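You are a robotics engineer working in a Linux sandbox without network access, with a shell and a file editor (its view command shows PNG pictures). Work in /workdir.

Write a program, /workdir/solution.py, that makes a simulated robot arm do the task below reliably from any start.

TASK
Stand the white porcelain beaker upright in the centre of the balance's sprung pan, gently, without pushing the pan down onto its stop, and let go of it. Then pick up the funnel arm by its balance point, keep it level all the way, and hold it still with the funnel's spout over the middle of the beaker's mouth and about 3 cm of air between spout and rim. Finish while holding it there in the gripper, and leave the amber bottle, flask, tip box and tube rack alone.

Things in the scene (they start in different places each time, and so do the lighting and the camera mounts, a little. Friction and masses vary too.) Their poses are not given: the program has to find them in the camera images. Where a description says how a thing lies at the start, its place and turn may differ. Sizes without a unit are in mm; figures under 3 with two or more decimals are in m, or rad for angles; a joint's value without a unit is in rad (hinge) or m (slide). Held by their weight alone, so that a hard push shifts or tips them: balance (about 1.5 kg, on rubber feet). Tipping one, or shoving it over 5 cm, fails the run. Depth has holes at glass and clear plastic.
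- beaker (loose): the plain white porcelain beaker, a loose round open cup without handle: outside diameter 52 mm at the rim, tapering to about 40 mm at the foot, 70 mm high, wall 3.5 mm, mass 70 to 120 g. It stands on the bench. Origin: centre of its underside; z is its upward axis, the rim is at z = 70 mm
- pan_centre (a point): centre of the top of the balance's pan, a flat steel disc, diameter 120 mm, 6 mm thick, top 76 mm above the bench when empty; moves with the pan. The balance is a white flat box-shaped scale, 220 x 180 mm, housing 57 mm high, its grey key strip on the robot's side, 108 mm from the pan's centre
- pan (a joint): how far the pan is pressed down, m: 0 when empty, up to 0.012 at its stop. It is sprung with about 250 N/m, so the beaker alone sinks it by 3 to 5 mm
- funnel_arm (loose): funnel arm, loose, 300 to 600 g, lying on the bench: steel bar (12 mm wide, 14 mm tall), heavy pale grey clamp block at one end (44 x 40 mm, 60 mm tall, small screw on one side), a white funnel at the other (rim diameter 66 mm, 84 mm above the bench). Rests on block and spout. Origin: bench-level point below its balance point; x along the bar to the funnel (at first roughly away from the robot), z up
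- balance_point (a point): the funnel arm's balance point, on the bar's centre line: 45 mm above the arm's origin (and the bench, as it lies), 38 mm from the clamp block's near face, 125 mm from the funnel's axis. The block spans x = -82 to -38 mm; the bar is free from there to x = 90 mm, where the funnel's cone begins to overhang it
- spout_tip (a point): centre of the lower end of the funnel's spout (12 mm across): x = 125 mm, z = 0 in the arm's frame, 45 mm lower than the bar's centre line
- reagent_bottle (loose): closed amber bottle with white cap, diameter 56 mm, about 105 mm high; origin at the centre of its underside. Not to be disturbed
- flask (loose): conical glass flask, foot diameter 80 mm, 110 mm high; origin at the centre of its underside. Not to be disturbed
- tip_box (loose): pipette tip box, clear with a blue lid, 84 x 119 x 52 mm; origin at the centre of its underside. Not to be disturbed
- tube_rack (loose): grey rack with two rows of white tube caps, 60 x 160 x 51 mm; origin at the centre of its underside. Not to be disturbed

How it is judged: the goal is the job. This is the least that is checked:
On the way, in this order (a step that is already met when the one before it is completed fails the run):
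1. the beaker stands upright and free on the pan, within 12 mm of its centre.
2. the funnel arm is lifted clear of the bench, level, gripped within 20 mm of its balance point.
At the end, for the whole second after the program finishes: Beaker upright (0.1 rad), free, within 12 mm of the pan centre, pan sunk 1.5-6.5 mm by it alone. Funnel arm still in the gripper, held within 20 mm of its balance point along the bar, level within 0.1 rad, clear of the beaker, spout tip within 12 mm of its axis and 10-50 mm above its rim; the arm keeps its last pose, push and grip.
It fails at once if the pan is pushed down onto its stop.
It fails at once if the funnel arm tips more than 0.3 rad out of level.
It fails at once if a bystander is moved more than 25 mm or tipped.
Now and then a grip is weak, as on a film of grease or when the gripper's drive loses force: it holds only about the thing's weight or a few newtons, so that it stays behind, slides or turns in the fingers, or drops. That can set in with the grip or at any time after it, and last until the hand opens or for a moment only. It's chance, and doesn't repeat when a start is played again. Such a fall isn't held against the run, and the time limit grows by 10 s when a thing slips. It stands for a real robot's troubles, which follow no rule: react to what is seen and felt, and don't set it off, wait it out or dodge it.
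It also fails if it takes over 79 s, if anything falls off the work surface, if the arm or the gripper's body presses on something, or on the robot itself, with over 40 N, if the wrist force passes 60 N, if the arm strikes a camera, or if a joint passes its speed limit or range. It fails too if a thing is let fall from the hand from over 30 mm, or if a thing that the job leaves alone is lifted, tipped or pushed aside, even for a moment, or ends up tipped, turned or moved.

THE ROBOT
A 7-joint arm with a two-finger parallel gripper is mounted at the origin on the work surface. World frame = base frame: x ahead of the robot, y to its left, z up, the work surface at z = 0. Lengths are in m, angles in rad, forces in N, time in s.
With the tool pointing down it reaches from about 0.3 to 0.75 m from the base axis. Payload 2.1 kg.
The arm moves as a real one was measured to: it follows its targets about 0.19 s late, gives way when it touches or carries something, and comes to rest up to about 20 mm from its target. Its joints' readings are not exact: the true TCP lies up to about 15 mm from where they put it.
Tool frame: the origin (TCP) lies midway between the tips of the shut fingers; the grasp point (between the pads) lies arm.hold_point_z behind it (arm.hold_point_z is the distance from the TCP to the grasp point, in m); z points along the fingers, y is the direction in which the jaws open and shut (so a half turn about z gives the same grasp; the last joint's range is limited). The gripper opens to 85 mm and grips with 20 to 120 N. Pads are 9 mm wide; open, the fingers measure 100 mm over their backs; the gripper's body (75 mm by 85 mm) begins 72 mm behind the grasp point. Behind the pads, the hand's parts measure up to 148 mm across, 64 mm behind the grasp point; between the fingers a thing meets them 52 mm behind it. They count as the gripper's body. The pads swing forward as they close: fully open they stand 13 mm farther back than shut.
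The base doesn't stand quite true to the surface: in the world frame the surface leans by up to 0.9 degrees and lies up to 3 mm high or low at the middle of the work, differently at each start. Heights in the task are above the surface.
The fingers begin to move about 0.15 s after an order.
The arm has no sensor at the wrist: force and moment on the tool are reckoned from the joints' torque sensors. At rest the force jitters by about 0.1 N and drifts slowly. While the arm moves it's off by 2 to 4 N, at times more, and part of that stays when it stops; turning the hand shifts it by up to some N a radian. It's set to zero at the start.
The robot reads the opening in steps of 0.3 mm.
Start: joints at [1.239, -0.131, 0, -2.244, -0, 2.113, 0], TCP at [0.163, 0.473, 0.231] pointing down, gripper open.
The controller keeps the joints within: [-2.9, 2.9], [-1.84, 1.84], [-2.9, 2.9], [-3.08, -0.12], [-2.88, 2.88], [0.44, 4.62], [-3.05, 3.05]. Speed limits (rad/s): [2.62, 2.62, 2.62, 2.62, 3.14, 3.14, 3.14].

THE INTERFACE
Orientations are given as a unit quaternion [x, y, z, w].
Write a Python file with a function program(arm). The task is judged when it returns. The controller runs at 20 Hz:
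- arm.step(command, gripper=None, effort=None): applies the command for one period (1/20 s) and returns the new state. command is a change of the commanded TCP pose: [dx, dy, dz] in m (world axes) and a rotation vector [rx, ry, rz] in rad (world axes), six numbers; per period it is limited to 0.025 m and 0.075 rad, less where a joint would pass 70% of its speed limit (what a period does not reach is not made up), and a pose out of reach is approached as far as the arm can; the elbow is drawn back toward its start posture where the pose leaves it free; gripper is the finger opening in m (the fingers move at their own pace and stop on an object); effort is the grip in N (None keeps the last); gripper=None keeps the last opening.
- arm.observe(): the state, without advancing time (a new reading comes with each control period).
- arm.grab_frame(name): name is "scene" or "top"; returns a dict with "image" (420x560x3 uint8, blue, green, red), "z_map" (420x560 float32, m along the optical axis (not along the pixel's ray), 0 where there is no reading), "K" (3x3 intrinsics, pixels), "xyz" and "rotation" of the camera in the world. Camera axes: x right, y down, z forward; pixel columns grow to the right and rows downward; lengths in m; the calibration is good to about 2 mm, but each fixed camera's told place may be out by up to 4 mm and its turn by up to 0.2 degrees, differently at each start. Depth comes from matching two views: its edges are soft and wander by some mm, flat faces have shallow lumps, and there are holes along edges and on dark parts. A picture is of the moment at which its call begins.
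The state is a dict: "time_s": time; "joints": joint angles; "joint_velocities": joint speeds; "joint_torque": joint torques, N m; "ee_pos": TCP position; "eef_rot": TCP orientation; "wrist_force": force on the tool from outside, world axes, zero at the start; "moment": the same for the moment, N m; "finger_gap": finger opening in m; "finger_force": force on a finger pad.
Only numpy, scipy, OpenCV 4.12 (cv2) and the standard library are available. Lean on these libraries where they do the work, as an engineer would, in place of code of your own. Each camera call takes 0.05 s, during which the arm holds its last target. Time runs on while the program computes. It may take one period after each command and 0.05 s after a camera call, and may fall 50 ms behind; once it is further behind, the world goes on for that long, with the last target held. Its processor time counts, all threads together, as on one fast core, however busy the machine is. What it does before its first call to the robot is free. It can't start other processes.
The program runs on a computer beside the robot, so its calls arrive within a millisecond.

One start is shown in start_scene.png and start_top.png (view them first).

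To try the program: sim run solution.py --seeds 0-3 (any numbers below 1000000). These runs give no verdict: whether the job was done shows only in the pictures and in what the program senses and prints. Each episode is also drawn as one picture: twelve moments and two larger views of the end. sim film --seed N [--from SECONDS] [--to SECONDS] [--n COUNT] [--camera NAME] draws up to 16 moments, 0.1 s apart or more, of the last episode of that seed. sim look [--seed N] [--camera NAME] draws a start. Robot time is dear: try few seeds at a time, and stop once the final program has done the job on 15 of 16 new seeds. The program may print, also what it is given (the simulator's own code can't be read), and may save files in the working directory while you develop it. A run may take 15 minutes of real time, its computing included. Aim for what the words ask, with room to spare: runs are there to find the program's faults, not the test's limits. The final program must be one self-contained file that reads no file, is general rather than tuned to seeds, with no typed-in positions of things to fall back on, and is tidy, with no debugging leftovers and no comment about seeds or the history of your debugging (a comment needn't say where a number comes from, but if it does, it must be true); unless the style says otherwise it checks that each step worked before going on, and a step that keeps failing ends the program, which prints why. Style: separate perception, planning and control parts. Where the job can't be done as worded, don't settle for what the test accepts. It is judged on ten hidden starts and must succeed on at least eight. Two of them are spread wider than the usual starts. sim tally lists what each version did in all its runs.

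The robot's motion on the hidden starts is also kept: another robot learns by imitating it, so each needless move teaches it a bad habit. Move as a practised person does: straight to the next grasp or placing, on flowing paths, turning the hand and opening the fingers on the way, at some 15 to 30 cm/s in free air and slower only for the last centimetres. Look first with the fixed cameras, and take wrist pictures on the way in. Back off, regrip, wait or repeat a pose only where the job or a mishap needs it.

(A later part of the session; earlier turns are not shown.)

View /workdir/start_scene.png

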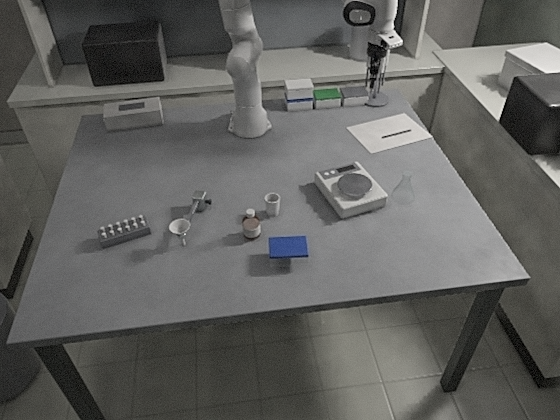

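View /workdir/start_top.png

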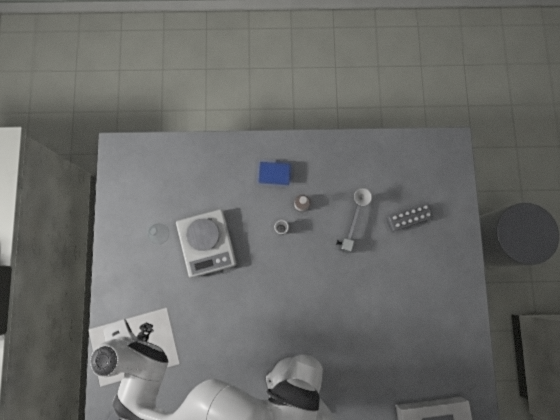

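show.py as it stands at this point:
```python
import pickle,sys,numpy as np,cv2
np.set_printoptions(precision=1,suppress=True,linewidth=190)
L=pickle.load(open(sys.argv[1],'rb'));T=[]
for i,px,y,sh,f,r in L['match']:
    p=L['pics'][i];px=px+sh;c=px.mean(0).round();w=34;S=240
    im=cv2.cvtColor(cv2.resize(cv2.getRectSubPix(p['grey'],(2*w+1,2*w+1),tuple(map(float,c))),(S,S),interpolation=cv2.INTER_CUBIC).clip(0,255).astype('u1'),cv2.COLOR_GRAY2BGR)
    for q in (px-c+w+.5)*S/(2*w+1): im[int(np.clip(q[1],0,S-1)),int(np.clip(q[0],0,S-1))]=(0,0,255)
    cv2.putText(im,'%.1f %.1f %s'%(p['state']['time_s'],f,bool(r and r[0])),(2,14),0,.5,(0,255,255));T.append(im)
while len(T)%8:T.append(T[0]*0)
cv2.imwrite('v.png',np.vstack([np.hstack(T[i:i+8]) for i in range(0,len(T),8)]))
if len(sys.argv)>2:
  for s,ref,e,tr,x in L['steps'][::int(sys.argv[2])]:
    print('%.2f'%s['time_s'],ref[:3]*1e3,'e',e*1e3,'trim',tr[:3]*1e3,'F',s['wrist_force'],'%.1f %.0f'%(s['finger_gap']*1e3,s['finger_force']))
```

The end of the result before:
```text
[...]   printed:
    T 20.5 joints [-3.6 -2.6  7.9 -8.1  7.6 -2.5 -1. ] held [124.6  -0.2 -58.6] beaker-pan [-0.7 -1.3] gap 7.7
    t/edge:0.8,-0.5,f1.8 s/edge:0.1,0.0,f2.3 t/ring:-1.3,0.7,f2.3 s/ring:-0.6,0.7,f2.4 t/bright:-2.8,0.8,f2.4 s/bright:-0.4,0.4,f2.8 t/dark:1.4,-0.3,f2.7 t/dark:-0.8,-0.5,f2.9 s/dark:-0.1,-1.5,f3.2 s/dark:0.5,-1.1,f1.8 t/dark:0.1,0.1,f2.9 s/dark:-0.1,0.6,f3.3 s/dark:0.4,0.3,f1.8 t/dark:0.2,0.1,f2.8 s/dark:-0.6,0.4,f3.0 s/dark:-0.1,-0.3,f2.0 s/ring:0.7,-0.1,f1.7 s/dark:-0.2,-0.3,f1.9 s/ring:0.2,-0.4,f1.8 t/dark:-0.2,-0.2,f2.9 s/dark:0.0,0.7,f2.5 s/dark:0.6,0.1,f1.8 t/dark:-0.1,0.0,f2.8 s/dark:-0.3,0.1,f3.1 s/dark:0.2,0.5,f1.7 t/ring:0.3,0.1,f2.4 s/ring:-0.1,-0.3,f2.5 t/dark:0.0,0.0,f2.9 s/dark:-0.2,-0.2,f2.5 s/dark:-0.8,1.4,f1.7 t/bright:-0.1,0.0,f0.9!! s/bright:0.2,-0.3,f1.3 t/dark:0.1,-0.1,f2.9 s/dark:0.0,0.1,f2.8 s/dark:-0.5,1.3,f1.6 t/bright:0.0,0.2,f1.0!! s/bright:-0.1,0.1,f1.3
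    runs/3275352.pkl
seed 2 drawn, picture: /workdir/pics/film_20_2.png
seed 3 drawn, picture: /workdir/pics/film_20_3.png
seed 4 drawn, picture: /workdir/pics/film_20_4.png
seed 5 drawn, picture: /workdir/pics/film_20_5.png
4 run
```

```bash
cd /workdir; python3 show.py runs/3212723.pkl 1 | tail -42; python3 show.py runs/3144311.pkl 2; sim film --seed 2 --from 12.4 --to 14.2 --n 12
```

View /workdir/v.png

View /workdir/pics/film_20_2.png

```text
picture: /workdir/pics/part_0_2.png
Traceback (most recent call last):
  File "/workdir/show.py", line 12, in <module>
    for s,ref,e,tr,x in L['steps'][::int(sys.argv[2])]:
        ^^^^^^^^^^^^
ValueError: too many values to unpack (expected 5)
Traceback (most recent call last):
  File "/workdir/show.py", line 12, in <module>
    for s,ref,e,tr,x in L['steps'][::int(sys.argv[2])]:
        ^^^^^^^^^^^^
ValueError: too many values to unpack (expected 5)
```

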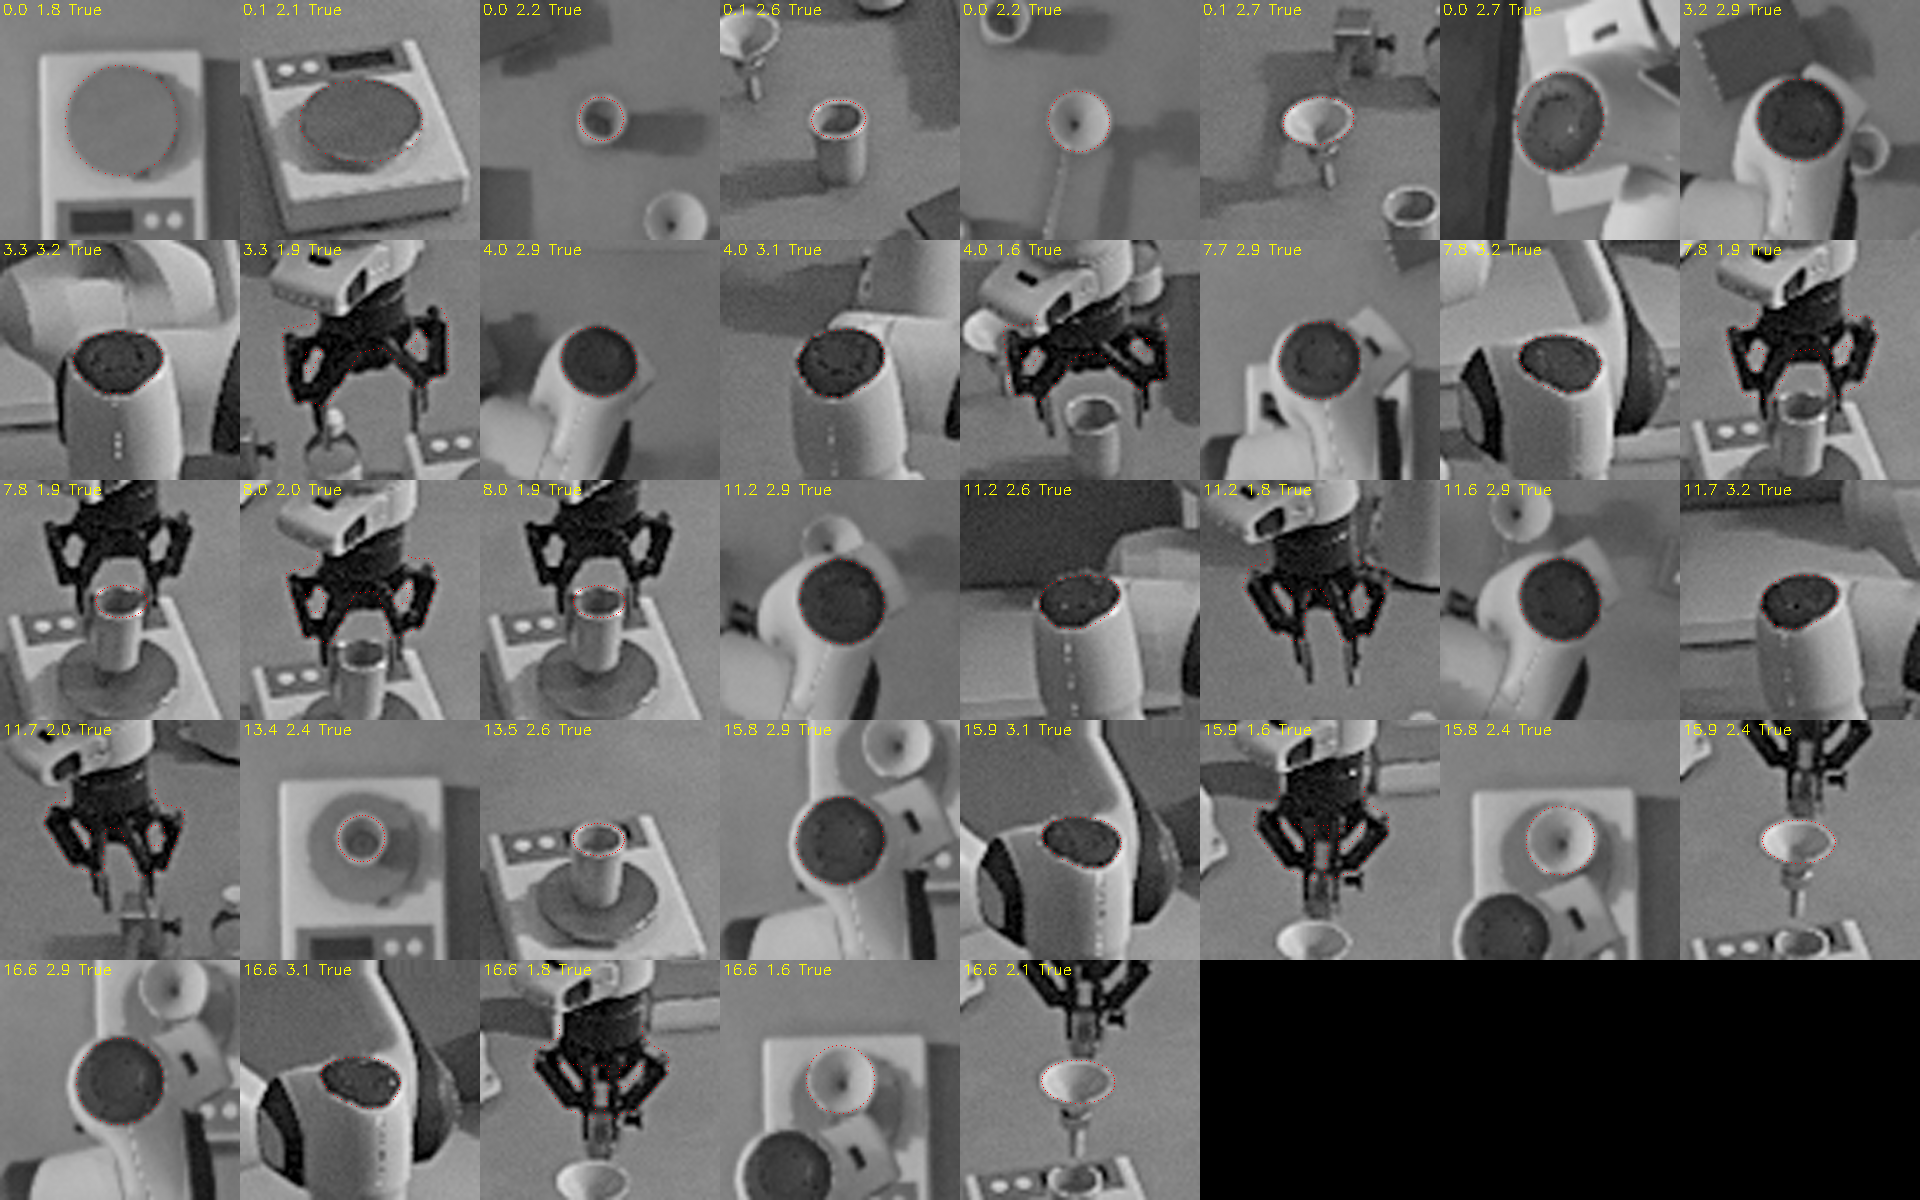

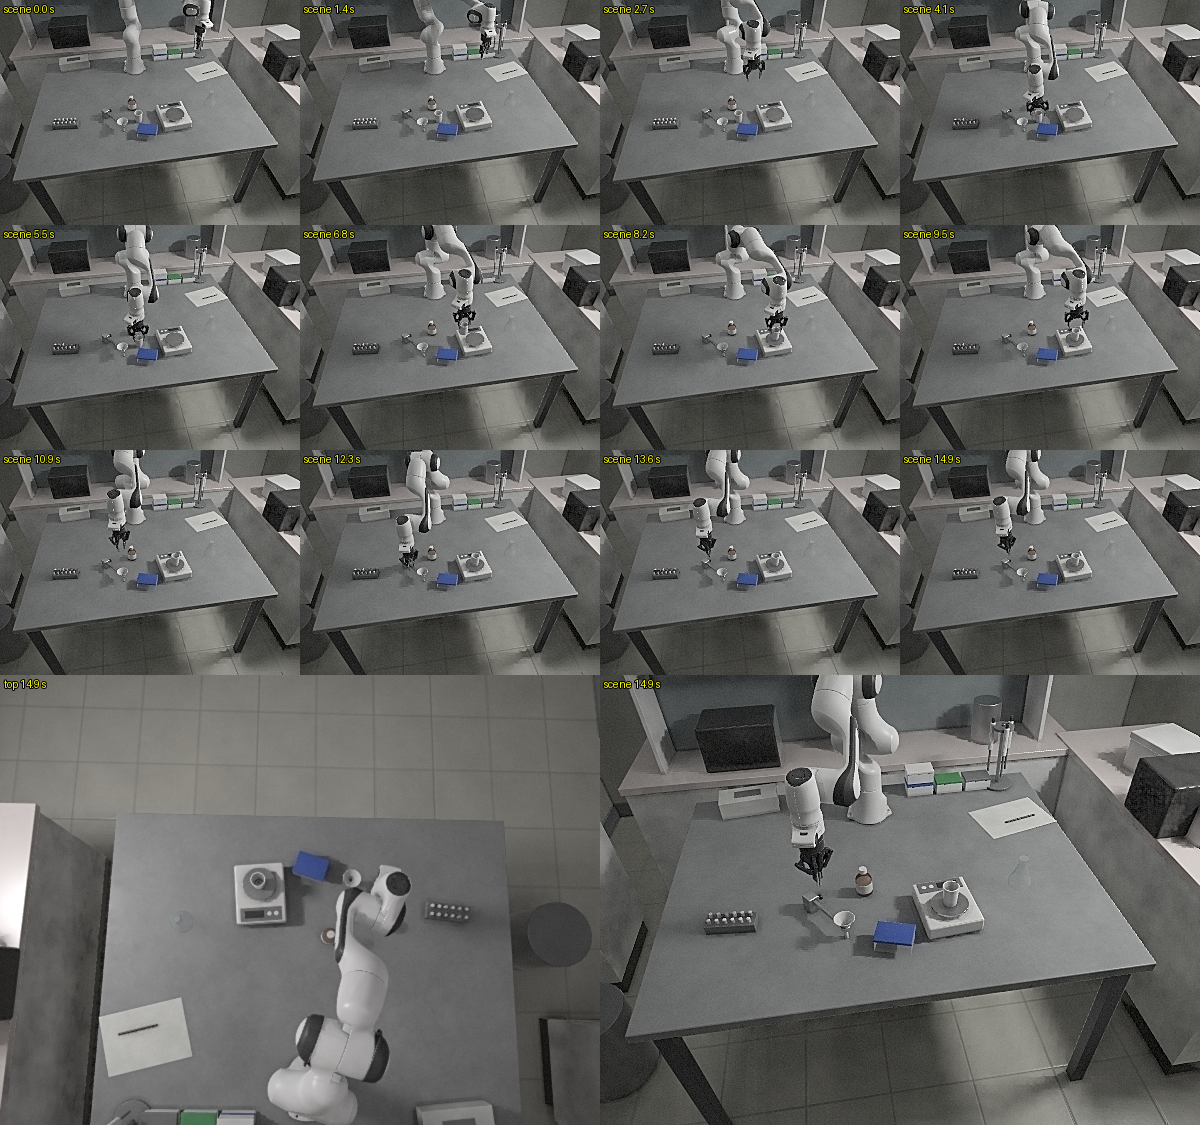

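```bash
cd /workdir; sed -i 's/for s,ref,e,tr,x in/for s,ref,e,tr,x,*_ in/' show.py; python3 show.py runs/3212723.pkl 1 | tail -26; echo; python3 show.py runs/3144311.pkl 2
```

```text
12.06 [ 585.  -216.    20.4] e [ 2.4  1.2  2.1 -1.9 -0.3 -8.1] trim [  9.8 -11.6  -0.9] F [ 0.4 -2.3 -0.1] 33.9 0
12.11 [ 585.  -216.    20.4] e [ 2.1  0.9  2.1 -2.2  0.6 -8.4] trim [ 10.3 -11.4  -0.5] F [-0.2 -1.7 -0.3] 33.9 0
12.16 [ 585.  -216.    20.4] e [ 1.5  0.5  1.9 -2.5  1.7 -9. ] trim [ 10.6 -11.2  -0.1] F [-0.5 -1.2 -0.4] 33.9 0
12.21 [ 585.  -216.    20.4] e [ 1.   0.1  1.6 -2.8  2.5 -9.7] trim [ 10.9 -11.1   0.2] F [-0.1 -2.  -0.7] 33.9 0
12.26 [ 585.  -216.    20.4] e [  0.5  -0.2   1.4  -2.9   3.3 -10.3] trim [ 10.9 -11.1   0.2] F [-0.3 -1.6 -0.8] 33.9 0
12.31 [ 585.  -216.    20.4] e [  0.3  -0.5   1.3  -3.1   3.5 -10.6] trim [ 10.9 -11.1   0.2] F [ 0.3 -1.7 -0.4] 33.9 0
12.36 [ 585.  -216.    20.4] e [  0.2  -0.6   1.3  -3.3   3.8 -10.7] trim [ 10.9 -11.1   0.2] F [ 0.4 -1.8 -0.1] 33.9 0
12.41 [ 585.  -216.    20.4] e [  0.2  -0.5   1.3  -3.7   3.8 -10.3] trim [ 10.9 -11.1   0.2] F [ 0.1 -2.  -0.5] 28.0 0
12.46 [ 585.  -216.    20.4] e [  0.2  -0.4   1.3  -4.2   4.1 -10. ] trim [ 10.9 -11.1   0.2] F [ 0.1 -2.1 -0.1] 20.6 0
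12.51 [ 585.  -216.    20.4] e [ 0.3 -0.3  1.3 -4.7  4.2 -9.6] trim [ 10.9 -11.1   0.2] F [ 0.3 -2.2 -0.5] 12.9 0
12.56 [ 585.  -216.    20.4] e [-0.2 -0.2  0.9 -5.   5.2 -9.3] trim [ 10.9 -11.1   0.2] F [ 0.1 -2.3 -2.4] 8.0 110
12.61 [ 585.  -216.    20.4] e [-0.3 -0.2  1.  -5.4  5.5 -9. ] trim [ 10.9 -11.1   0.2] F [-1.3 -2.1  0.7] 8.0 110
12.66 [ 585.  -216.    20.4] e [-0.3 -0.2  1.  -5.8  5.7 -8.8] trim [ 10.9 -11.1   0.2] F [-1.4 -2.3  0.9] 8.0 110
12.81 [ 585.  -216.    20.4] e [-0.1 -0.2  1.3 -7.   5.6 -8.3] trim [ 10.8 -11.1   0.4] F [-2.1 -2.4  0.2] 11.1 27
12.86 [ 585.  -216.    20.4] e [-0.2 -0.3  1.4 -7.4  5.6 -8.4] trim [ 10.8 -11.2   0.6] F [-2.3 -2.9  0. ] 11.4 15
12.91 [ 585.  -216.    20.4] e [-0.2 -0.3  1.5 -7.4  5.7 -8.4] trim [ 10.8 -11.2   0.8] F [-2.  -2.9 -0.3] 11.4 13
12.96 [ 585.  -216.    20.9] e [-0.2 -0.3  1.9 -7.4  5.6 -7.9] trim [ 10.8 -11.3   1.1] F [-1.9 -2.7 -0.3] 11.4 12
13.01 [ 585.  -216.    22.1] e [-0.3 -0.3  3.  -7.3  5.9 -6.8] trim [ 10.7 -11.4   1.4] F [-2.2 -2.7 -1.4] 11.4 12
13.06 [ 585.  -216.    24.2] e [-0.8 -0.2  4.8 -7.   6.8 -5.3] trim [ 10.7 -11.4   2. ] F [-1.5 -2.  -2.2] 11.4 12
13.11 [ 585.  -216.    27.6] e [-2.1 -0.   7.1 -6.3  9.  -4. ] trim [ 10.5 -11.4   2.8] F [-1.6 -2.5 -1.7] 11.4 12
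13.16 [ 585.  -216.    32.4] e [-3.5  0.2  9.4 -5.2 11.  -3.4] trim [ 10.2 -11.4   4. ] F [-1.8 -2.2 -2. ] 11.4 11
13.21 [ 585.  -216.    38.5] e [-4.6  0.3 11.2 -4.7 10.9 -3.4] trim [  9.6 -11.4   5.7] F [-1.6 -1.1 -3.2] 11.4 10
13.26 [ 585.  -216.    46.1] e [-5.3  0.3 12.  -4.7  8.9 -3.7] trim [  8.7 -11.4   7.6] F [-2.  -0.3 -2.1] 11.4 9
13.31 [ 585.  -216.    55.1] e [-5.9  0.2 11.4 -5.2  6.8 -3.6] trim [  7.8 -11.3   9.7] F [-1.1 -0.6 -2.6] 11.4 6
13.36 [ 585.  -216.    65.3] e [-6.6  0.2  9.6 -5.1  6.4 -3.5] trim [  6.8 -11.3  11.7] F [-0.6 -1.5 -1.8] 4.9 0
13.41 [ 585.  -216.    76.7] e [-7.8  0.4  6.7 -4.   8.6 -3.2] trim [  5.6 -11.3  13.4] F [-0.  -2.7 -1.5] 0.3 0

0.35 [161.9 469.9 227.9] e [ 0.   0.7  0.4  8.2 -2.9  0.4] trim [-0.   0.1  0.1] F [-0.1  0.   0.1] 85.3 0
0.45 [161.9 469.8 227.9] e [ 0.1  0.7  0.5  8.3 -3.   0.4] trim [0.  0.4 0.2] F [-0.3  0.2  0. ] 85.3 0
0.55 [163.  468.6 227.9] e [ 1.1  0.1  1.   9.5 -3.4 -1.7] trim [0.1 0.6 0.4] F [-0.2 -0.5  0.4] 85.3 0
0.65 [166.6 464.6 227.9] e [ 2.1 -1.3  2.2 11.4 -4.9 -3.4] trim [0.6 0.5 0.8] F [-1.4 -0.4 -1.2] 85.3 0
0.75 [173.6 456.6 227.9] e [ 1.5 -2.9  3.1 11.1 -6.8 -0.5] trim [ 1.3 -0.1  1.7] F [-0.8  1.  -2.9] 85.3 0
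0.85 [184.5 444.4 227.9] e [-0.2 -3.6  2.7  9.1 -8.8  6.1] trim [ 1.7 -1.2  2.8] F [-1.4 -0.1 -2.8] 85.3 0
0.95 [198.8 428.3 227.9] e [-1.7 -3.3  1.4  7.6 -7.4  9.3] trim [ 1.5 -2.4  3.6] F [ 0.   0.5 -1.7] 85.3 0
1.05 [215.7 409.3 227.9] e [-1.6 -2.7 -0.1  5.2 -5.6  6.4] trim [ 0.9 -3.5  4. ] F [-0.1 -0.4 -2.2] 85.3 0
1.15 [233.6 389.1 227.9] e [-0.3 -2.  -1.   1.6 -5.3  3.3] trim [ 0.4 -4.4  3.9] F [-0.2 -1.2 -1.8] 85.3 0
1.25 [251.5 368.9 227.9] e [ 1.  -1.3 -1.2 -0.9 -4.4  0.8] trim [ 0.4 -5.1  3.5] F [-1.6 -0.7 -2.2] 85.3 0
1.35 [269.5 348.8 227.9] e [ 1.9 -0.7 -0.9 -2.1 -3.  -0.5] trim [ 0.9 -5.5  3.1] F [-0.4 -1.8 -1. ] 85.3 0
1.45 [287.4 328.6 227.9] e [ 2.1 -0.2 -0.6 -3.4 -2.7 -0.9] trim [ 1.6 -5.6  2.8] F [-0.5 -0.8 -1.5] 85.3 0
1.55 [305.3 308.4 227.9] e [ 2.   0.3 -0.4 -4.8 -2.5 -0.8] trim [ 2.3 -5.7  2.6] F [-0.5 -0.7 -1.8] 85.3 0
1.65 [323.3 288.2 227.9] e [ 1.9  0.6 -0.4 -5.8 -1.8 -0.7] trim [ 3.  -5.5  2.5] F [-0.6 -0.2 -2.5] 74.2 0
1.75 [341.2 268.  227.9] e [ 2.4  0.5 -0.2 -6.8 -1.1 -0.8] trim [ 3.7 -5.3  2.3] F [ 0.2 -1.  -0.6] 73.9 0
1.85 [359.1 247.8 227.9] e [ 3.9  0.7  0.3 -9.1 -0.2 -1.3] trim [ 4.6 -5.1  2.3] F [ 1.4 -1.4 -1.5] 73.9 0
1.95 [377.1 227.6 227.9] e [  6.3   1.3   0.3 -12.6   1.2  -1.6] trim [ 6.2 -4.8  2.4] F [ 0.2 -2.8 -1.7] 73.9 0
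2.05 [395.  207.5 227.9] e [  7.7   1.4  -0.9 -15.7   3.   -1.3] trim [ 8.6 -4.4  2.4] F [-0.7 -2.4 -2.9] 73.9 0
2.15 [412.9 187.3 227.9] e [  7.2   0.6  -2.5 -16.5   5.5  -1.3] trim [11.3 -3.9  2. ] F [-0.1 -1.9 -0.5] 73.9 0
2.25 [430.8 167.1 227.9] e [  5.6   0.1  -2.7 -11.9   7.5  -2.2] trim [13.6 -3.8  1. ] F [-0.  -1.8 -1.5] 73.9 0
2.35 [448.8 146.9 227.9] e [ 4.2  0.7 -1.4 -2.7  8.  -3.4] trim [15.5 -3.8  0.2] F [-0.  -0.4 -1.9] 73.9 0
2.45 [466.7 126.7 227.9] e [ 3.   1.6 -0.1  5.9  7.7 -4.3] trim [16.8 -3.4 -0.2] F [ 0.4 -1.1 -3.1] 73.9 0
2.55 [484.6 106.5 227.9] e [ 2.2  0.4  0.2  4.1  6.9 -2.9] trim [17.8 -2.9 -0.2] F [-0.1 -1.7 -1.2] 73.9 0
2.65 [502.6  86.3 227.9] e [ 0.9 -0.6 -0.2  0.9  9.  -2.1] trim [18.5 -2.9 -0.1] F [-0.9 -2.5 -2.3] 73.9 0
2.75 [520.5  66.2 227.9] e [-0.5 -0.6 -0.4  1.1 13.1 -1.4] trim [18.6 -3.1 -0.2] F [ 0.6 -1.7 -1.7] 73.9 0
2.85 [538.4  46.  227.7] e [-0.9 -0.8 -0.2  0.6 14.3 -0.1] trim [18.4 -3.3 -0.4] F [ 0.8 -1.2 -0.7] 73.9 0
2.95 [556.4  25.8 225.8] e [-0.  -1.2 -0.6 -0.3 10.6  0.6] trim [18.1 -3.6 -0.5] F [-0.1 -1.4 -1.8] 73.9 0
3.05 [574.3   5.6 220.8] e [ 0.2 -1.6 -1.8 -0.6  9.4  0.6] trim [18.2 -4.1 -0.8] F [-0.4 -1.5  0.1] 73.9 0
3.15 [592.2 -14.6 211.9] e [ 0.5 -1.5 -2.7  0.   7.8  1.2] trim [18.2 -4.7 -1.5] F [-0.3 -1.5  0.2] 73.9 0
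3.30 [619.1 -44.9 191. ] e [ 2.4 -2.3 -3.2  3.4 -2.7 -2.3] trim [18.6 -5.4 -2.5] F [ 0.7 -3.5 -1.3] 73.9 0
3.45 [645.5 -74.6 163.6] e [ 11.1 -10.6  -4.6  -3.6 -21.9  -7.5] trim [21.2 -8.  -3.3] F [ 0.7 -2.1 -1.8] 73.9 0
3.55 [660.8 -91.9 144.2] e [ 10.8 -13.   -8.6  -3.7 -17.4  -9.9] trim [ 25.3 -12.1  -5.3] F [-2.2  0.3 -0.9] 73.9 0
3.65 [ 672.5 -105.7  124.8] e [ 3.2 -6.8 -8.7 -2.  -8.1 -2.6] trim [ 28.5 -16.3  -8.5] F [ 0.2 -2.8  1.8] 73.9 0
3.75 [ 680.2 -115.2  105.2] e [ -1.9   3.9  -1.    2.9 -10.9   4.8] trim [ 29.1 -17.7 -11. ] F [ 1.3 -2.6 -1. ] 73.9 0
3.85 [ 684.4 -120.6   85.9] e [ -2.7   8.7   9.2   5.4 -16.7   5.8] trim [ 28.3 -15.7 -10.4] F [-0.9 -3.5 -3.2] 73.9 0
3.95 [ 686.2 -122.7   68.5] e [ -4.1   5.7  13.4   4.7 -15.3  -0.5] trim [ 27.3 -12.8  -6.6] F [ 0.1 -1.  -3.1] 73.9 0
4.15 [ 686.4 -122.9   44. ] e [-7.4 -2.5  2.  -3.4 -8.7 -8.1] trim [ 25.2 -12.7  -3.4] F [-0.6 -2.4 -1. ] 73.9 0
4.25 [ 686.4 -122.9   37.7] e [-8.   0.4 -2.7 -4.9 -4.5 -3.1] trim [ 22.5 -13.4  -3.3] F [ 0.1 -2.  -0.2] 73.9 0
4.35 [ 686.4 -122.9   34.8] e [-8.4  3.7 -0.4 -7.2 -0.3  2.7] trim [ 19.7 -12.9  -4.2] F [-1.1 -3.5 -0.9] 73.9 0
4.45 [ 686.5 -122.7   34.1] e [ -7.4   3.2   5.  -10.6   0.1   3.7] trim [ 16.8 -11.6  -3.8] F [-0.8 -2.8 -0.7] 73.9 0
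4.55 [ 686.6 -122.6   33.9] e [-6.5  1.2  7.6 -8.2 -0.9  0.5] trim [ 14.3 -10.7  -1.7] F [-0.6 -3.  -1. ] 73.9 0
4.65 [ 686.6 -122.6   33.8] e [-7.4 -0.1  7.6 -2.5  0.7 -0.3] trim [ 12.  -10.4   1. ] F [-0.5 -1.  -1.4] 73.9 0
4.75 [ 686.6 -122.6   33.8] e [-7.3 -0.3  6.4 -1.   1.7  0.1] trim [  9.4 -10.5   3.5] F [-0.2 -1.5 -1.9] 73.9 0
4.85 [ 686.6 -122.6   33.8] e [-5.3  0.7  4.7 -1.6  1.   0.3] trim [  7.  -10.5   5.6] F [-0.3 -0.9 -0.8] 73.9 0
4.95 [ 686.6 -122.6   33.8] e [-3.3  1.9  2.8 -1.2  0.6  0.9] trim [  5.3 -10.1   7.1] F [-0.8 -2.6 -2.2] 73.9 0
5.05 [ 686.6 -122.6   33.8] e [-2.1  1.6  1.3 -1.1  0.9  1. ] trim [ 4.3 -9.5  7.9] F [ 0.7 -2.6 -2.6] 73.9 0
5.15 [ 686.6 -122.6   33.8] e [-1.4  0.   0.5 -1.4  0.6  0.2] trim [ 3.6 -9.   8.3] F [ 0.9 -2.6 -2.4] 73.9 0
5.25 [ 686.6 -122.6   33.8] e [-0.7 -0.9  0.5 -0.8  0.1 -0.4] trim [ 3.6 -9.   8.3] F [ 0.6 -1.2 -2.9] 73.9 0
5.35 [ 686.6 -122.6   33.8] e [-0.3 -0.7  0.7 -0.6 -0.1 -0.2] trim [ 3.6 -9.   8.3] F [ 0.8 -1.5 -3. ] 68.1 0
5.45 [ 686.6 -122.6   33.8] e [-0.3  0.   0.6 -0.5  0.1  0.1] trim [ 3.6 -9.   8.3] F [ 1.3 -2.3 -2.3] 53.0 0
5.55 [ 686.6 -122.6   33.8] e [-0.8  0.2 -1.5 -0.9  2.6  0.3] trim [ 3.6 -9.   8.3] F [ 1.1 -2.1 -3.1] 50.2 42
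5.65 [ 686.6 -122.6   33.8] e [ 0.2 -0.5 -0.5 -1.6  0.1  0.1] trim [ 3.5 -9.   8.1] F [ 1.6 -2.  -3.5] 50.2 42
5.75 [ 686.6 -122.6   33.9] e [ 0.7 -0.8  0.1 -1.2 -0.9 -0.2] trim [ 3.7 -9.3  8. ] F [ 1.2 -2.2 -0.4] 50.2 42
5.85 [ 686.6 -122.6   35.9] e [ 0.5 -0.6  1.7 -0.5 -0.4 -0.2] trim [ 3.9 -9.5  8.1] F [ 1.4 -2.5 -3. ] 50.2 42
5.95 [ 686.6 -122.6   42.2] e [-0.7  0.2  4.7  1.5  3.7 -0.3] trim [ 4.  -9.7  9. ] F [ 1.  -2.7 -4.9] 50.2 42
6.05 [ 686.6 -122.6   54.2] e [-2.9  0.9  6.8  3.9 11.4 -0.5] trim [ 3.5 -9.6 10.9] F [ 0.3 -1.3 -3.5] 50.2 42
6.15 [ 686.6 -122.6   71.5] e [-2.1  0.1  6.3  2.1  8.8 -1. ] trim [ 2.5 -9.3 13.3] F [ 0.8 -2.3 -2.4] 50.2 42
6.25 [ 686.6 -122.6   92.2] e [-1.2 -0.8  2.8 -0.4  6.2 -1.5] trim [ 1.9 -9.3 15.2] F [ 1.6 -2.5 -3. ] 50.2 42
6.35 [ 686.2 -121.8  113.1] e [-1.8 -0.3 -1.6 -0.7 10.1 -1.3] trim [ 1.5 -9.6 15.8] F [-0.3 -2.  -2.7] 50.2 42
6.45 [ 684.2 -118.2  130.9] e [-1.7  0.9 -3.5 -1.5 10.2 -0.2] trim [ 0.8 -9.6 15. ] F [-0.1 -3.2 -1.4] 50.2 42
6.55 [ 679.8 -110.3  143.5] e [-3.   1.6 -2.7 -3.7  6.4  0.5] trim [ 0.2 -9.2 13.8] F [-0.1 -2.9 -1.2] 50.2 42
6.65 [672.7 -97.4 150.5] e [-5.4  2.3 -0.3 -4.9  2.7  0.9] trim [-1.1 -8.6 13.1] F [ 0.7 -3.2 -0.5] 50.2 42
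6.75 [662.9 -79.8 152.9] e [ -4.5   2.1   1.8  -4.6 -11.3   0.8] trim [-3.  -7.8 13.2] F [ 1.6 -3.5 -2.4] 50.2 42
6.85 [651.  -58.3 153.1] e [ -3.9   0.6   1.6  -2.9 -19.7  -0.3] trim [-4.4 -7.1 13.9] F [ 0.  -3.4 -3.4] 50.2 42
6.95 [638.  -34.9 153.1] e [ -5.2  -0.9  -0.9  -0.5 -14.8  -1.5] trim [-5.9 -7.1 14.3] F [ 0.6 -3.2 -3. ] 50.2 42
7.05 [625.  -11.3 153. ] e [ -3.8  -1.4  -3.3   0.5 -12.1  -2.2] trim [-7.7 -7.5 13.7] F [ 1.1 -2.5 -2.5] 50.2 42
7.15 [611.9  12.3 151.2] e [ -0.7  -0.   -4.5   1.  -11.9  -1.3] trim [-8.8 -7.9 12.4] F [ 1.  -1.9 -2.2] 50.2 42
7.25 [598.8  35.8 145.7] e [ 1.3  1.5 -4.1  2.6 -7.7  0.2] trim [-8.8 -7.7 10.9] F [-0.7 -3.6 -0.4] 50.2 42
7.35 [586.6  57.8 137.2] e [ 3.7  0.9 -1.7  3.9 -6.6 -0.3] trim [-8.2 -7.2  9.6] F [ 0.2 -2.3 -2.9] 50.2 42
7.45 [576.4  76.4 128.8] e [ 6.2 -0.6  1.1  4.4 -9.4 -1.7] trim [-6.6 -7.   9.3] F [-1.9 -1.2 -3.4] 50.2 42
7.55 [568.7  90.3 123.5] e [ 6.5 -0.4  2.   4.9 -9.1 -1.6] trim [-4.4 -7.3  9.8] F [ 0.  -2.1 -4.1] 50.2 42
7.65 [563.7  99.2 121.9] e [ 4.8  1.4  0.3  4.4 -5.   0.3] trim [-2.2 -7.3 10.4] F [ 1.1 -1.9 -2.6] 50.2 42
7.80 [560.8 104.4 121.9] e [ 3.3  3.  -2.9  2.9  1.4  2.4] trim [-0.8 -6.5 10. ] F [ 0.2 -2.2 -3. ] 50.2 42
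7.95 [560.6 104.8 121.9] e [ 3.   1.7 -2.4 -0.4  5.7  5.5] trim [-0.1 -5.8  8.8] F [ 1.2 -2.6 -2.5] 50.2 42
8.10 [560.7 104.5 121.5] e [ 5.4  0.  -1.2  1.   1.7  2.9] trim [ 1.6 -5.4  8.4] F [-0.  -2.5 -2.5] 50.2 42
8.20 [561.  103.8 120.6] e [ 5.2 -0.9 -2.3  0.6  3.3  2.7] trim [ 3.4 -5.5  7.9] F [-0.  -3.5 -3. ] 50.2 42
8.30 [561.3 103.2 119.2] e [ 5.1 -1.6 -3.5  0.4  4.3  2.6] trim [ 5.2 -5.9  7. ] F [ 0.1 -3.1 -2.6] 50.2 42
8.40 [561.4 103.  117.7] e [ 5.2 -1.9 -3.8  0.5  3.7  2.7] trim [ 7.1 -6.5  5.7] F [ 0.3 -3.9 -2.5] 50.2 42
8.50 [561.4 103.  115.7] e [ 4.9 -1.8 -2.9  0.4  3.3  2.9] trim [ 8.9 -7.1  4.5] F [-0.8 -2.2 -3.3] 50.2 42
8.60 [561.5 103.  113.1] e [ 4.4 -1.3 -1.3  0.5  2.5  3.9] trim [10.5 -7.7  3.6] F [ 0.8 -1.4 -3.4] 50.2 42
8.70 [561.5 103.  110.3] e [ 4.1 -0.6  0.1  0.9  1.1  5.2] trim [12.  -8.1  3.3] F [ 0.  -1.7 -2.2] 50.2 42
8.80 [561.6 103.1 107.8] e [ 3.4 -0.2  0.5  1.   0.4  6. ] trim [13.4 -8.3  3.4] F [-0.6 -1.5 -1.9] 50.2 42
8.90 [561.6 103.1 105.8] e [ 2.2 -0.4 -0.4  0.8  1.1  6.1] trim [14.5 -8.4  3.5] F [-0.7 -1.5 -1.9] 50.2 42
9.00 [561.7 103.1 104.6] e [ 1.2 -0.5 -1.3  0.6  1.7  6.2] trim [15.2 -8.5  3.2] F [ 0.3 -1.6 -1.8] 50.2 42
9.15 [561.7 103.1 104. ] e [ 0.6 -0.4 -1.1  0.7  1.5  6.7] trim [15.4 -8.6  3. ] F [-0.6 -1.8 -1.2] 50.2 42
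9.25 [561.7 103.1 104. ] e [ 0.4 -0.3 -0.7  0.8  1.3  6.7] trim [15.4 -8.6  3. ] F [-0.9 -1.9 -0.9] 50.2 42
9.35 [561.7 103.1 104. ] e [ 0.2 -0.3 -0.5  0.7  1.4  6.9] trim [15.4 -8.6  3. ] F [-1.2 -1.7 -1.3] 63.8 0
9.45 [561.7 103.1 104. ] e [-0.  -0.2 -0.6  0.7  1.9  7.1] trim [15.4 -8.7  2.9] F [-1.2 -1.9 -1.5] 73.9 0
9.55 [561.7 103.1 104.1] e [-0.2 -0.2 -0.6  0.7  2.1  7.2] trim [15.4 -8.7  2.7] F [-0.8 -1.9 -1.2] 73.9 0
9.65 [561.7 103.1 106.4] e [-0.9 -0.3  1.1  0.4  3.5  6.1] trim [15.3 -8.8  2.5] F [-0.8 -2.  -2.2] 73.9 0
9.75 [561.7 103.1 113.7] e [-4.5 -1.   4.8 -0.7 10.2  4. ] trim [14.7 -9.   3.2] F [ 0.  -3.  -2.4] 73.9 0
9.85 [561.7 103.1 126.5] e [-6.7 -1.2  8.4 -0.1  9.   2. ] trim [12.9 -9.3  5.3] F [-0.4 -2.2 -3.9] 73.9 0
9.95 [561.3 102.3 143.1] e [-6.9 -1.4  8.   1.6  4.1  0.5] trim [10.5 -9.8  8.3] F [ 1.6 -1.3 -1.3] 73.9 0
10.05 [559.8  98.5 159.5] e [-7.6 -1.9  3.2  2.5  8.4 -1. ] trim [  8.1 -10.3  10.7] F [ 0.3 -1.5 -2.1] 73.9 0
10.15 [556.5  90.2 172. ] e [-7.9 -1.6 -2.1  4.  11.5 -1.7] trim [  5.4 -11.   11.3] F [ 0.3 -2.4  0.6] 73.9 0
10.25 [551.   76.6 178.9] e [-7.7  0.  -3.8  6.3  9.1 -1.9] trim [  2.6 -11.4  10.4] F [ 0.2 -2.6 -0.8] 73.9 0
10.35 [543.5  58.  181. ] e [-6.3  2.1 -1.3  8.8  1.3 -2. ] trim [ -0.  -11.2   9.2] F [ 0.6 -2.2 -2.1] 73.9 0
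10.45 [534.4  35.3 181.1] e [ -3.7   3.3   1.9  10.4 -11.5  -2.1] trim [ -2.  -10.3   9. ] F [-0.5 -1.9 -2. ] 68.1 0
10.55 [524.5  10.5 181.1] e [ -2.6   2.9   1.4   9.4 -16.9  -2.5] trim [-3.2 -9.2  9.8] F [ 0.7 -2.1 -3.6] 53.0 0
10.65 [514.4 -14.6 181.1] e [ -2.1   1.8  -2.1   6.5 -14.7  -2.8] trim [-4.  -8.3  9.9] F [ 0.3 -1.7 -3.7] 38.2 0
10.75 [504.4 -39.6 181.1] e [ -0.9   0.2  -4.2   2.5 -10.1  -2.5] trim [-4.7 -7.8  8.9] F [ 1.4 -2.6 -1.7] 33.9 0
10.85 [494.3 -64.7 181. ] e [ 1.1 -0.7 -3.5 -2.1 -7.3 -1. ] trim [-4.8 -7.8  7.5] F [ 0.3 -1.4 -0.6] 33.9 0
10.95 [484.2 -89.7 179.3] e [ 2.2 -1.  -2.3 -6.2 -4.3  0.5] trim [-4.3 -8.1  6.4] F [-0.2 -2.2 -3.2] 33.9 0
11.05 [ 474.5 -114.1  174.6] e [ 2.2 -1.1 -1.9 -8.9  0.1  1.7] trim [-3.5 -8.5  5.6] F [-1.2 -2.6 -0.6] 33.9 0
11.15 [ 465.8 -135.6  166.1] e [ 2.7 -1.3 -2.7 -9.7  4.   2. ] trim [-2.8 -8.9  4.9] F [ 0.1 -4.8 -1.7] 33.9 0
11.35 [ 454.3 -164.3  137.7] e [ 4.8 -4.7 -8.9 -4.7  8.4 -3. ] trim [-1.3 -9.9  3.1] F [-1.2 -2.1 -1.4] 33.9 0
11.45 [ 451.6 -171.   119.4] e [  4.1  -5.1 -11.2  -1.1  10.1  -4.7] trim [  0.4 -11.6  -0.3] F [-0.2 -1.5 -0.3] 33.9 0
11.55 [ 450.6 -173.5  100.5] e [ 3.6 -3.7 -7.9 -3.3 10.7 -2.4] trim [  1.8 -13.3  -4. ] F [ 0.6 -3.3 -0.2] 33.9 0
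11.75 [ 450.5 -173.7   63.2] e [ 5.3  2.2 -0.9  0.4 -4.1  1.2] trim [  3.5 -13.5  -5.2] F [ 1.  -2.9 -2.3] 33.9 0
11.85 [ 450.6 -173.7   47.2] e [ 3.9  2.4 -1.5  0.7 -2.   1.9] trim [  5.3 -12.6  -5.5] F [ 0.6 -2.5 -1.8] 33.9 0
11.95 [ 450.6 -173.7   34.6] e [ 2.2  0.6 -1.  -1.9  2.   0.9] trim [  6.5 -11.9  -6.1] F [ 1.7 -2.1 -1.5] 33.9 0
12.05 [ 450.6 -173.6   26.1] e [ 3.1 -0.1  1.4 -0.4 -1.9 -0.8] trim [  7.3 -11.8  -6.2] F [-0.6 -3.  -1.6] 33.9 0
12.15 [ 450.6 -173.6   21.3] e [ 3.9  0.1  3.5  1.1 -4.4 -0.5] trim [  8.5 -11.9  -5.5] F [ 0.1 -2.1 -3.1] 33.9 0
12.25 [ 450.6 -173.6   19.6] e [ 2.7  0.5  3.7  0.2 -2.1  0.8] trim [  9.8 -11.8  -4.2] F [ 0.2 -2.9 -2.3] 33.9 0
12.35 [ 450.6 -173.5   19.5] e [0.4 0.9 2.5 0.  1.7 0.7] trim [ 10.5 -11.6  -3. ] F [-0.4 -2.8 -1.5] 33.9 0
12.45 [ 450.6 -173.5   19.5] e [-0.9  0.8  1.9 -0.5  3.9  0.4] trim [ 10.5 -11.3  -2.3] F [-0.5 -3.1 -1. ] 33.9 0
12.55 [ 450.6 -173.5   19.5] e [-1.1  0.3  2.  -1.6  4.1  0.1] trim [ 10.1 -11.   -1.6] F [-1.1 -2.2 -1.7] 33.9 0
12.65 [ 450.6 -173.5   19.5] e [-1.1  0.   2.1 -2.5  4.2  0.2] trim [  9.8 -11.   -0.9] F [-0.5 -2.5 -2.2] 33.9 0
12.75 [ 450.6 -173.5   19.5] e [-1.1 -0.1  2.1 -3.2  4.5  0.5] trim [  9.4 -11.   -0.2] F [-0.8 -2.7 -2.1] 33.9 0
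12.85 [ 450.6 -173.5   19.5] e [-1.1 -0.2  2.2 -4.   4.6  0.6] trim [  9.  -11.    0.6] F [-1.  -2.4 -1.8] 33.9 0
12.95 [ 450.6 -173.5   19.5] e [-1.3 -0.4  2.2 -4.5  4.8  0.5] trim [  8.6 -11.1   1.3] F [-0.7 -2.4 -2.3] 33.9 0
13.05 [ 450.6 -173.5   19.5] e [-1.4 -0.3  2.1 -3.7  4.7 -2.2] trim [  8.3 -11.2   1.7] F [-1.  -1.9 -2.5] 33.9 0
13.15 [ 450.6 -173.5   19.5] e [-1.4  0.1  2.  -2.7  4.4 -4.7] trim [  8.3 -11.2   1.7] F [-0.9 -2.2 -2.4] 33.9 0
13.25 [ 450.6 -173.5   19.5] e [-1.4  0.1  2.1 -3.2  4.6 -4.8] trim [  8.3 -11.2   1.7] F [-0.9 -2.4 -2.2] 20.6 0
13.35 [ 450.6 -173.5   19.5] e [-1.7  0.3  1.7 -3.   5.4 -6.1] trim [  8.3 -11.2   1.7] F [-0.2 -2.5 -5.9] 8.0 110
13.45 [ 450.6 -173.5   19.5] e [-1.7  0.3  1.7 -3.   5.3 -7.5] trim [  8.3 -11.2   1.7] F [-1.2 -1.8 -1.7] 8.0 110
13.65 [ 450.6 -173.5   19.5] e [-1.8  0.2  1.8 -3.3  5.3 -7.7] trim [  7.7 -11.1   2.3] F [-1.1 -1.3 -0.8] 8.0 110
13.75 [ 450.6 -173.5   20. ] e [-1.8  0.2  2.3 -2.3  4.9 -7.4] trim [  7.1 -11.    3. ] F [-1.1 -1.7 -3. ] 8.0 110
13.85 [ 450.6 -173.5   23.4] e [-1.6  0.3  5.5 -0.2  3.3 -6.2] trim [  6.5 -11.    4. ] F [-0.2 -2.4 -7.1] 8.0 110
13.95 [ 450.6 -173.5   31.6] e [-0.1  0.1 10.9 -1.  -4.  -5.1] trim [  6.1 -10.9   6.4] F [-0.3 -1.6 -7.5] 8.0 110
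14.05 [ 450.6 -173.5   45.4] e [-0.6  0.1 13.5 -3.4 -9.1 -4.4] trim [  6.1 -10.9  10.5] F [-1.7 -1.8 -7.9] 8.0 110
14.15 [ 450.6 -173.5   64.7] e [-4.   0.8 11.2 -3.9 -6.1 -3.9] trim [  5.6 -10.8  15.2] F [-0.2 -1.5 -7. ] 8.0 110
14.25 [ 450.6 -173.5   88.2] e [-6.4  1.1  6.1 -4.1 -0.8 -3.5] trim [  3.9 -10.5  18.7] F [ 0.3 -2.6 -7.1] 8.0 110
14.35 [ 450.6 -172.7  113.7] e [-5.4  1.   1.6 -4.9  2.6 -2.8] trim [  1.7 -10.1  20.4] F [ 0.7 -2.7 -6.2] 8.0 110
14.45 [ 450.4 -168.7  138.2] e [-2.7  1.  -0.7 -5.1  5.  -1.5] trim [ 0.  -9.7 20.7] F [-0.8 -3.  -5.6] 8.0 110
14.55 [ 450.  -159.7  159.1] e [-0.4  0.4 -1.  -4.8  5.7 -0.7] trim [-0.7 -9.4 20.4] F [-1.6 -3.9 -5.9] 8.0 110
14.65 [ 449.4 -145.1  174.9] e [ 0.3  0.5 -0.9 -4.   3.3 -0.4] trim [-0.7 -9.3 20. ] F [-1.1 -3.8 -4.7] 8.0 110
14.75 [ 448.6 -125.1  184.9] e [-0.9  1.8 -1.9 -1.3 -0.1 -1.3] trim [-0.7 -9.  19.7] F [-0.4 -4.  -5.7] 8.0 110
14.85 [ 447.5 -100.7  189.8] e [-2.7  3.  -3.   3.9 -2.2 -3.3] trim [-1.2 -8.3 18.9] F [ 0.8 -4.  -3.2] 8.0 110
14.95 [446.4 -74.  191. ] e [-2.4  3.4 -2.7 10.7 -5.2 -6.1] trim [-2.1 -7.2 17.8] F [ 0.1 -2.1 -5.6] 8.0 110
15.05 [445.2 -47.  191. ] e [-0.2  3.1 -1.4 14.1 -8.5 -7.4] trim [-2.8 -6.  17. ] F [-1.  -3.2 -5.5] 8.0 110
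15.15 [444.1 -20.  191. ] e [ 1.4  3.1 -1.2 11.3 -8.2 -5.3] trim [-2.7 -4.9 16.6] F [ 1.1 -2.8 -5.1] 8.0 110
15.25 [442.9   7.  191. ] e [ 1.8  3.7 -2.2  9.9 -5.1 -3.4] trim [-2.2 -3.8 16.1] F [ 0.5 -2.6 -5.4] 8.0 110
15.35 [441.8  33.9 191. ] e [ 2.1  3.5 -2.8 10.  -2.8 -2.8] trim [-1.5 -2.5 15.2] F [ 0.1 -3.5 -5.6] 8.0 110
15.45 [440.7  60.6 191. ] e [ 4.   2.2 -2.2  9.  -3.4 -2.1] trim [-0.7 -1.3 14.3] F [ 0.9 -2.6 -5.7] 8.0 110
15.55 [439.6  84.7 191. ] e [ 7.1  1.4 -1.5  9.8 -4.1 -2.5] trim [ 1.  -0.7 13.6] F [-0.3 -2.1 -5.9] 8.0 110
15.65 [438.8 104.3 191. ] e [ 9.9  2.7 -1.4 11.8 -3.4 -2.1] trim [ 3.8 -0.1 13.1] F [ 0.2 -1.4 -4.9] 8.0 110
15.75 [438.2 118.5 191. ] e [ 9.7  4.5 -2.2 11.3 -1.2 -0. ] trim [ 7.3  1.  12.5] F [ 1.1 -1.6 -5.7] 8.0 110
15.85 [437.8 127.  191. ] e [ 7.1  4.6 -2.8  8.3  0.3  1.8] trim [10.5  2.7 11.7] F [-0.3 -2.6 -6.2] 8.0 110
16.05 [437.6 131.4 191. ] e [ 3.4  0.8 -0.   4.1 -3.8  3. ] trim [12.1  3.7 11. ] F [ 0.1 -3.2 -6.7] 8.0 110
16.15 [437.6 131.4 191. ] e [ 3.1 -0.4  1.4  3.4 -6.2  3.4] trim [13.3  3.8 11.2] F [-0.9 -3.7 -6.2] 8.0 110
16.25 [437.7 131.5 191. ] e [ 2.4 -1.4  1.   2.1 -4.6  3. ] trim [14.3  3.6 11.7] F [-1.2 -3.  -4.7] 8.0 110
16.35 [437.7 131.6 191.1] e [ 1.4 -2.1 -0.2 -0.1 -2.   2.5] trim [15.1  3.1 11.9] F [-0.3 -3.3 -5.2] 8.0 110
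16.45 [437.7 131.8 191.2] e [ 0.8 -2.  -0.8 -2.2 -1.   3.2] trim [15.5  2.3 11.8] F [-0.7 -3.3 -4.8] 8.0 110
16.55 [437.7 131.9 191.2] e [ 0.8 -1.7 -0.8 -4.  -1.6  4.3] trim [15.8  1.7 11.5] F [-0.9 -3.2 -5.8] 8.0 110
```

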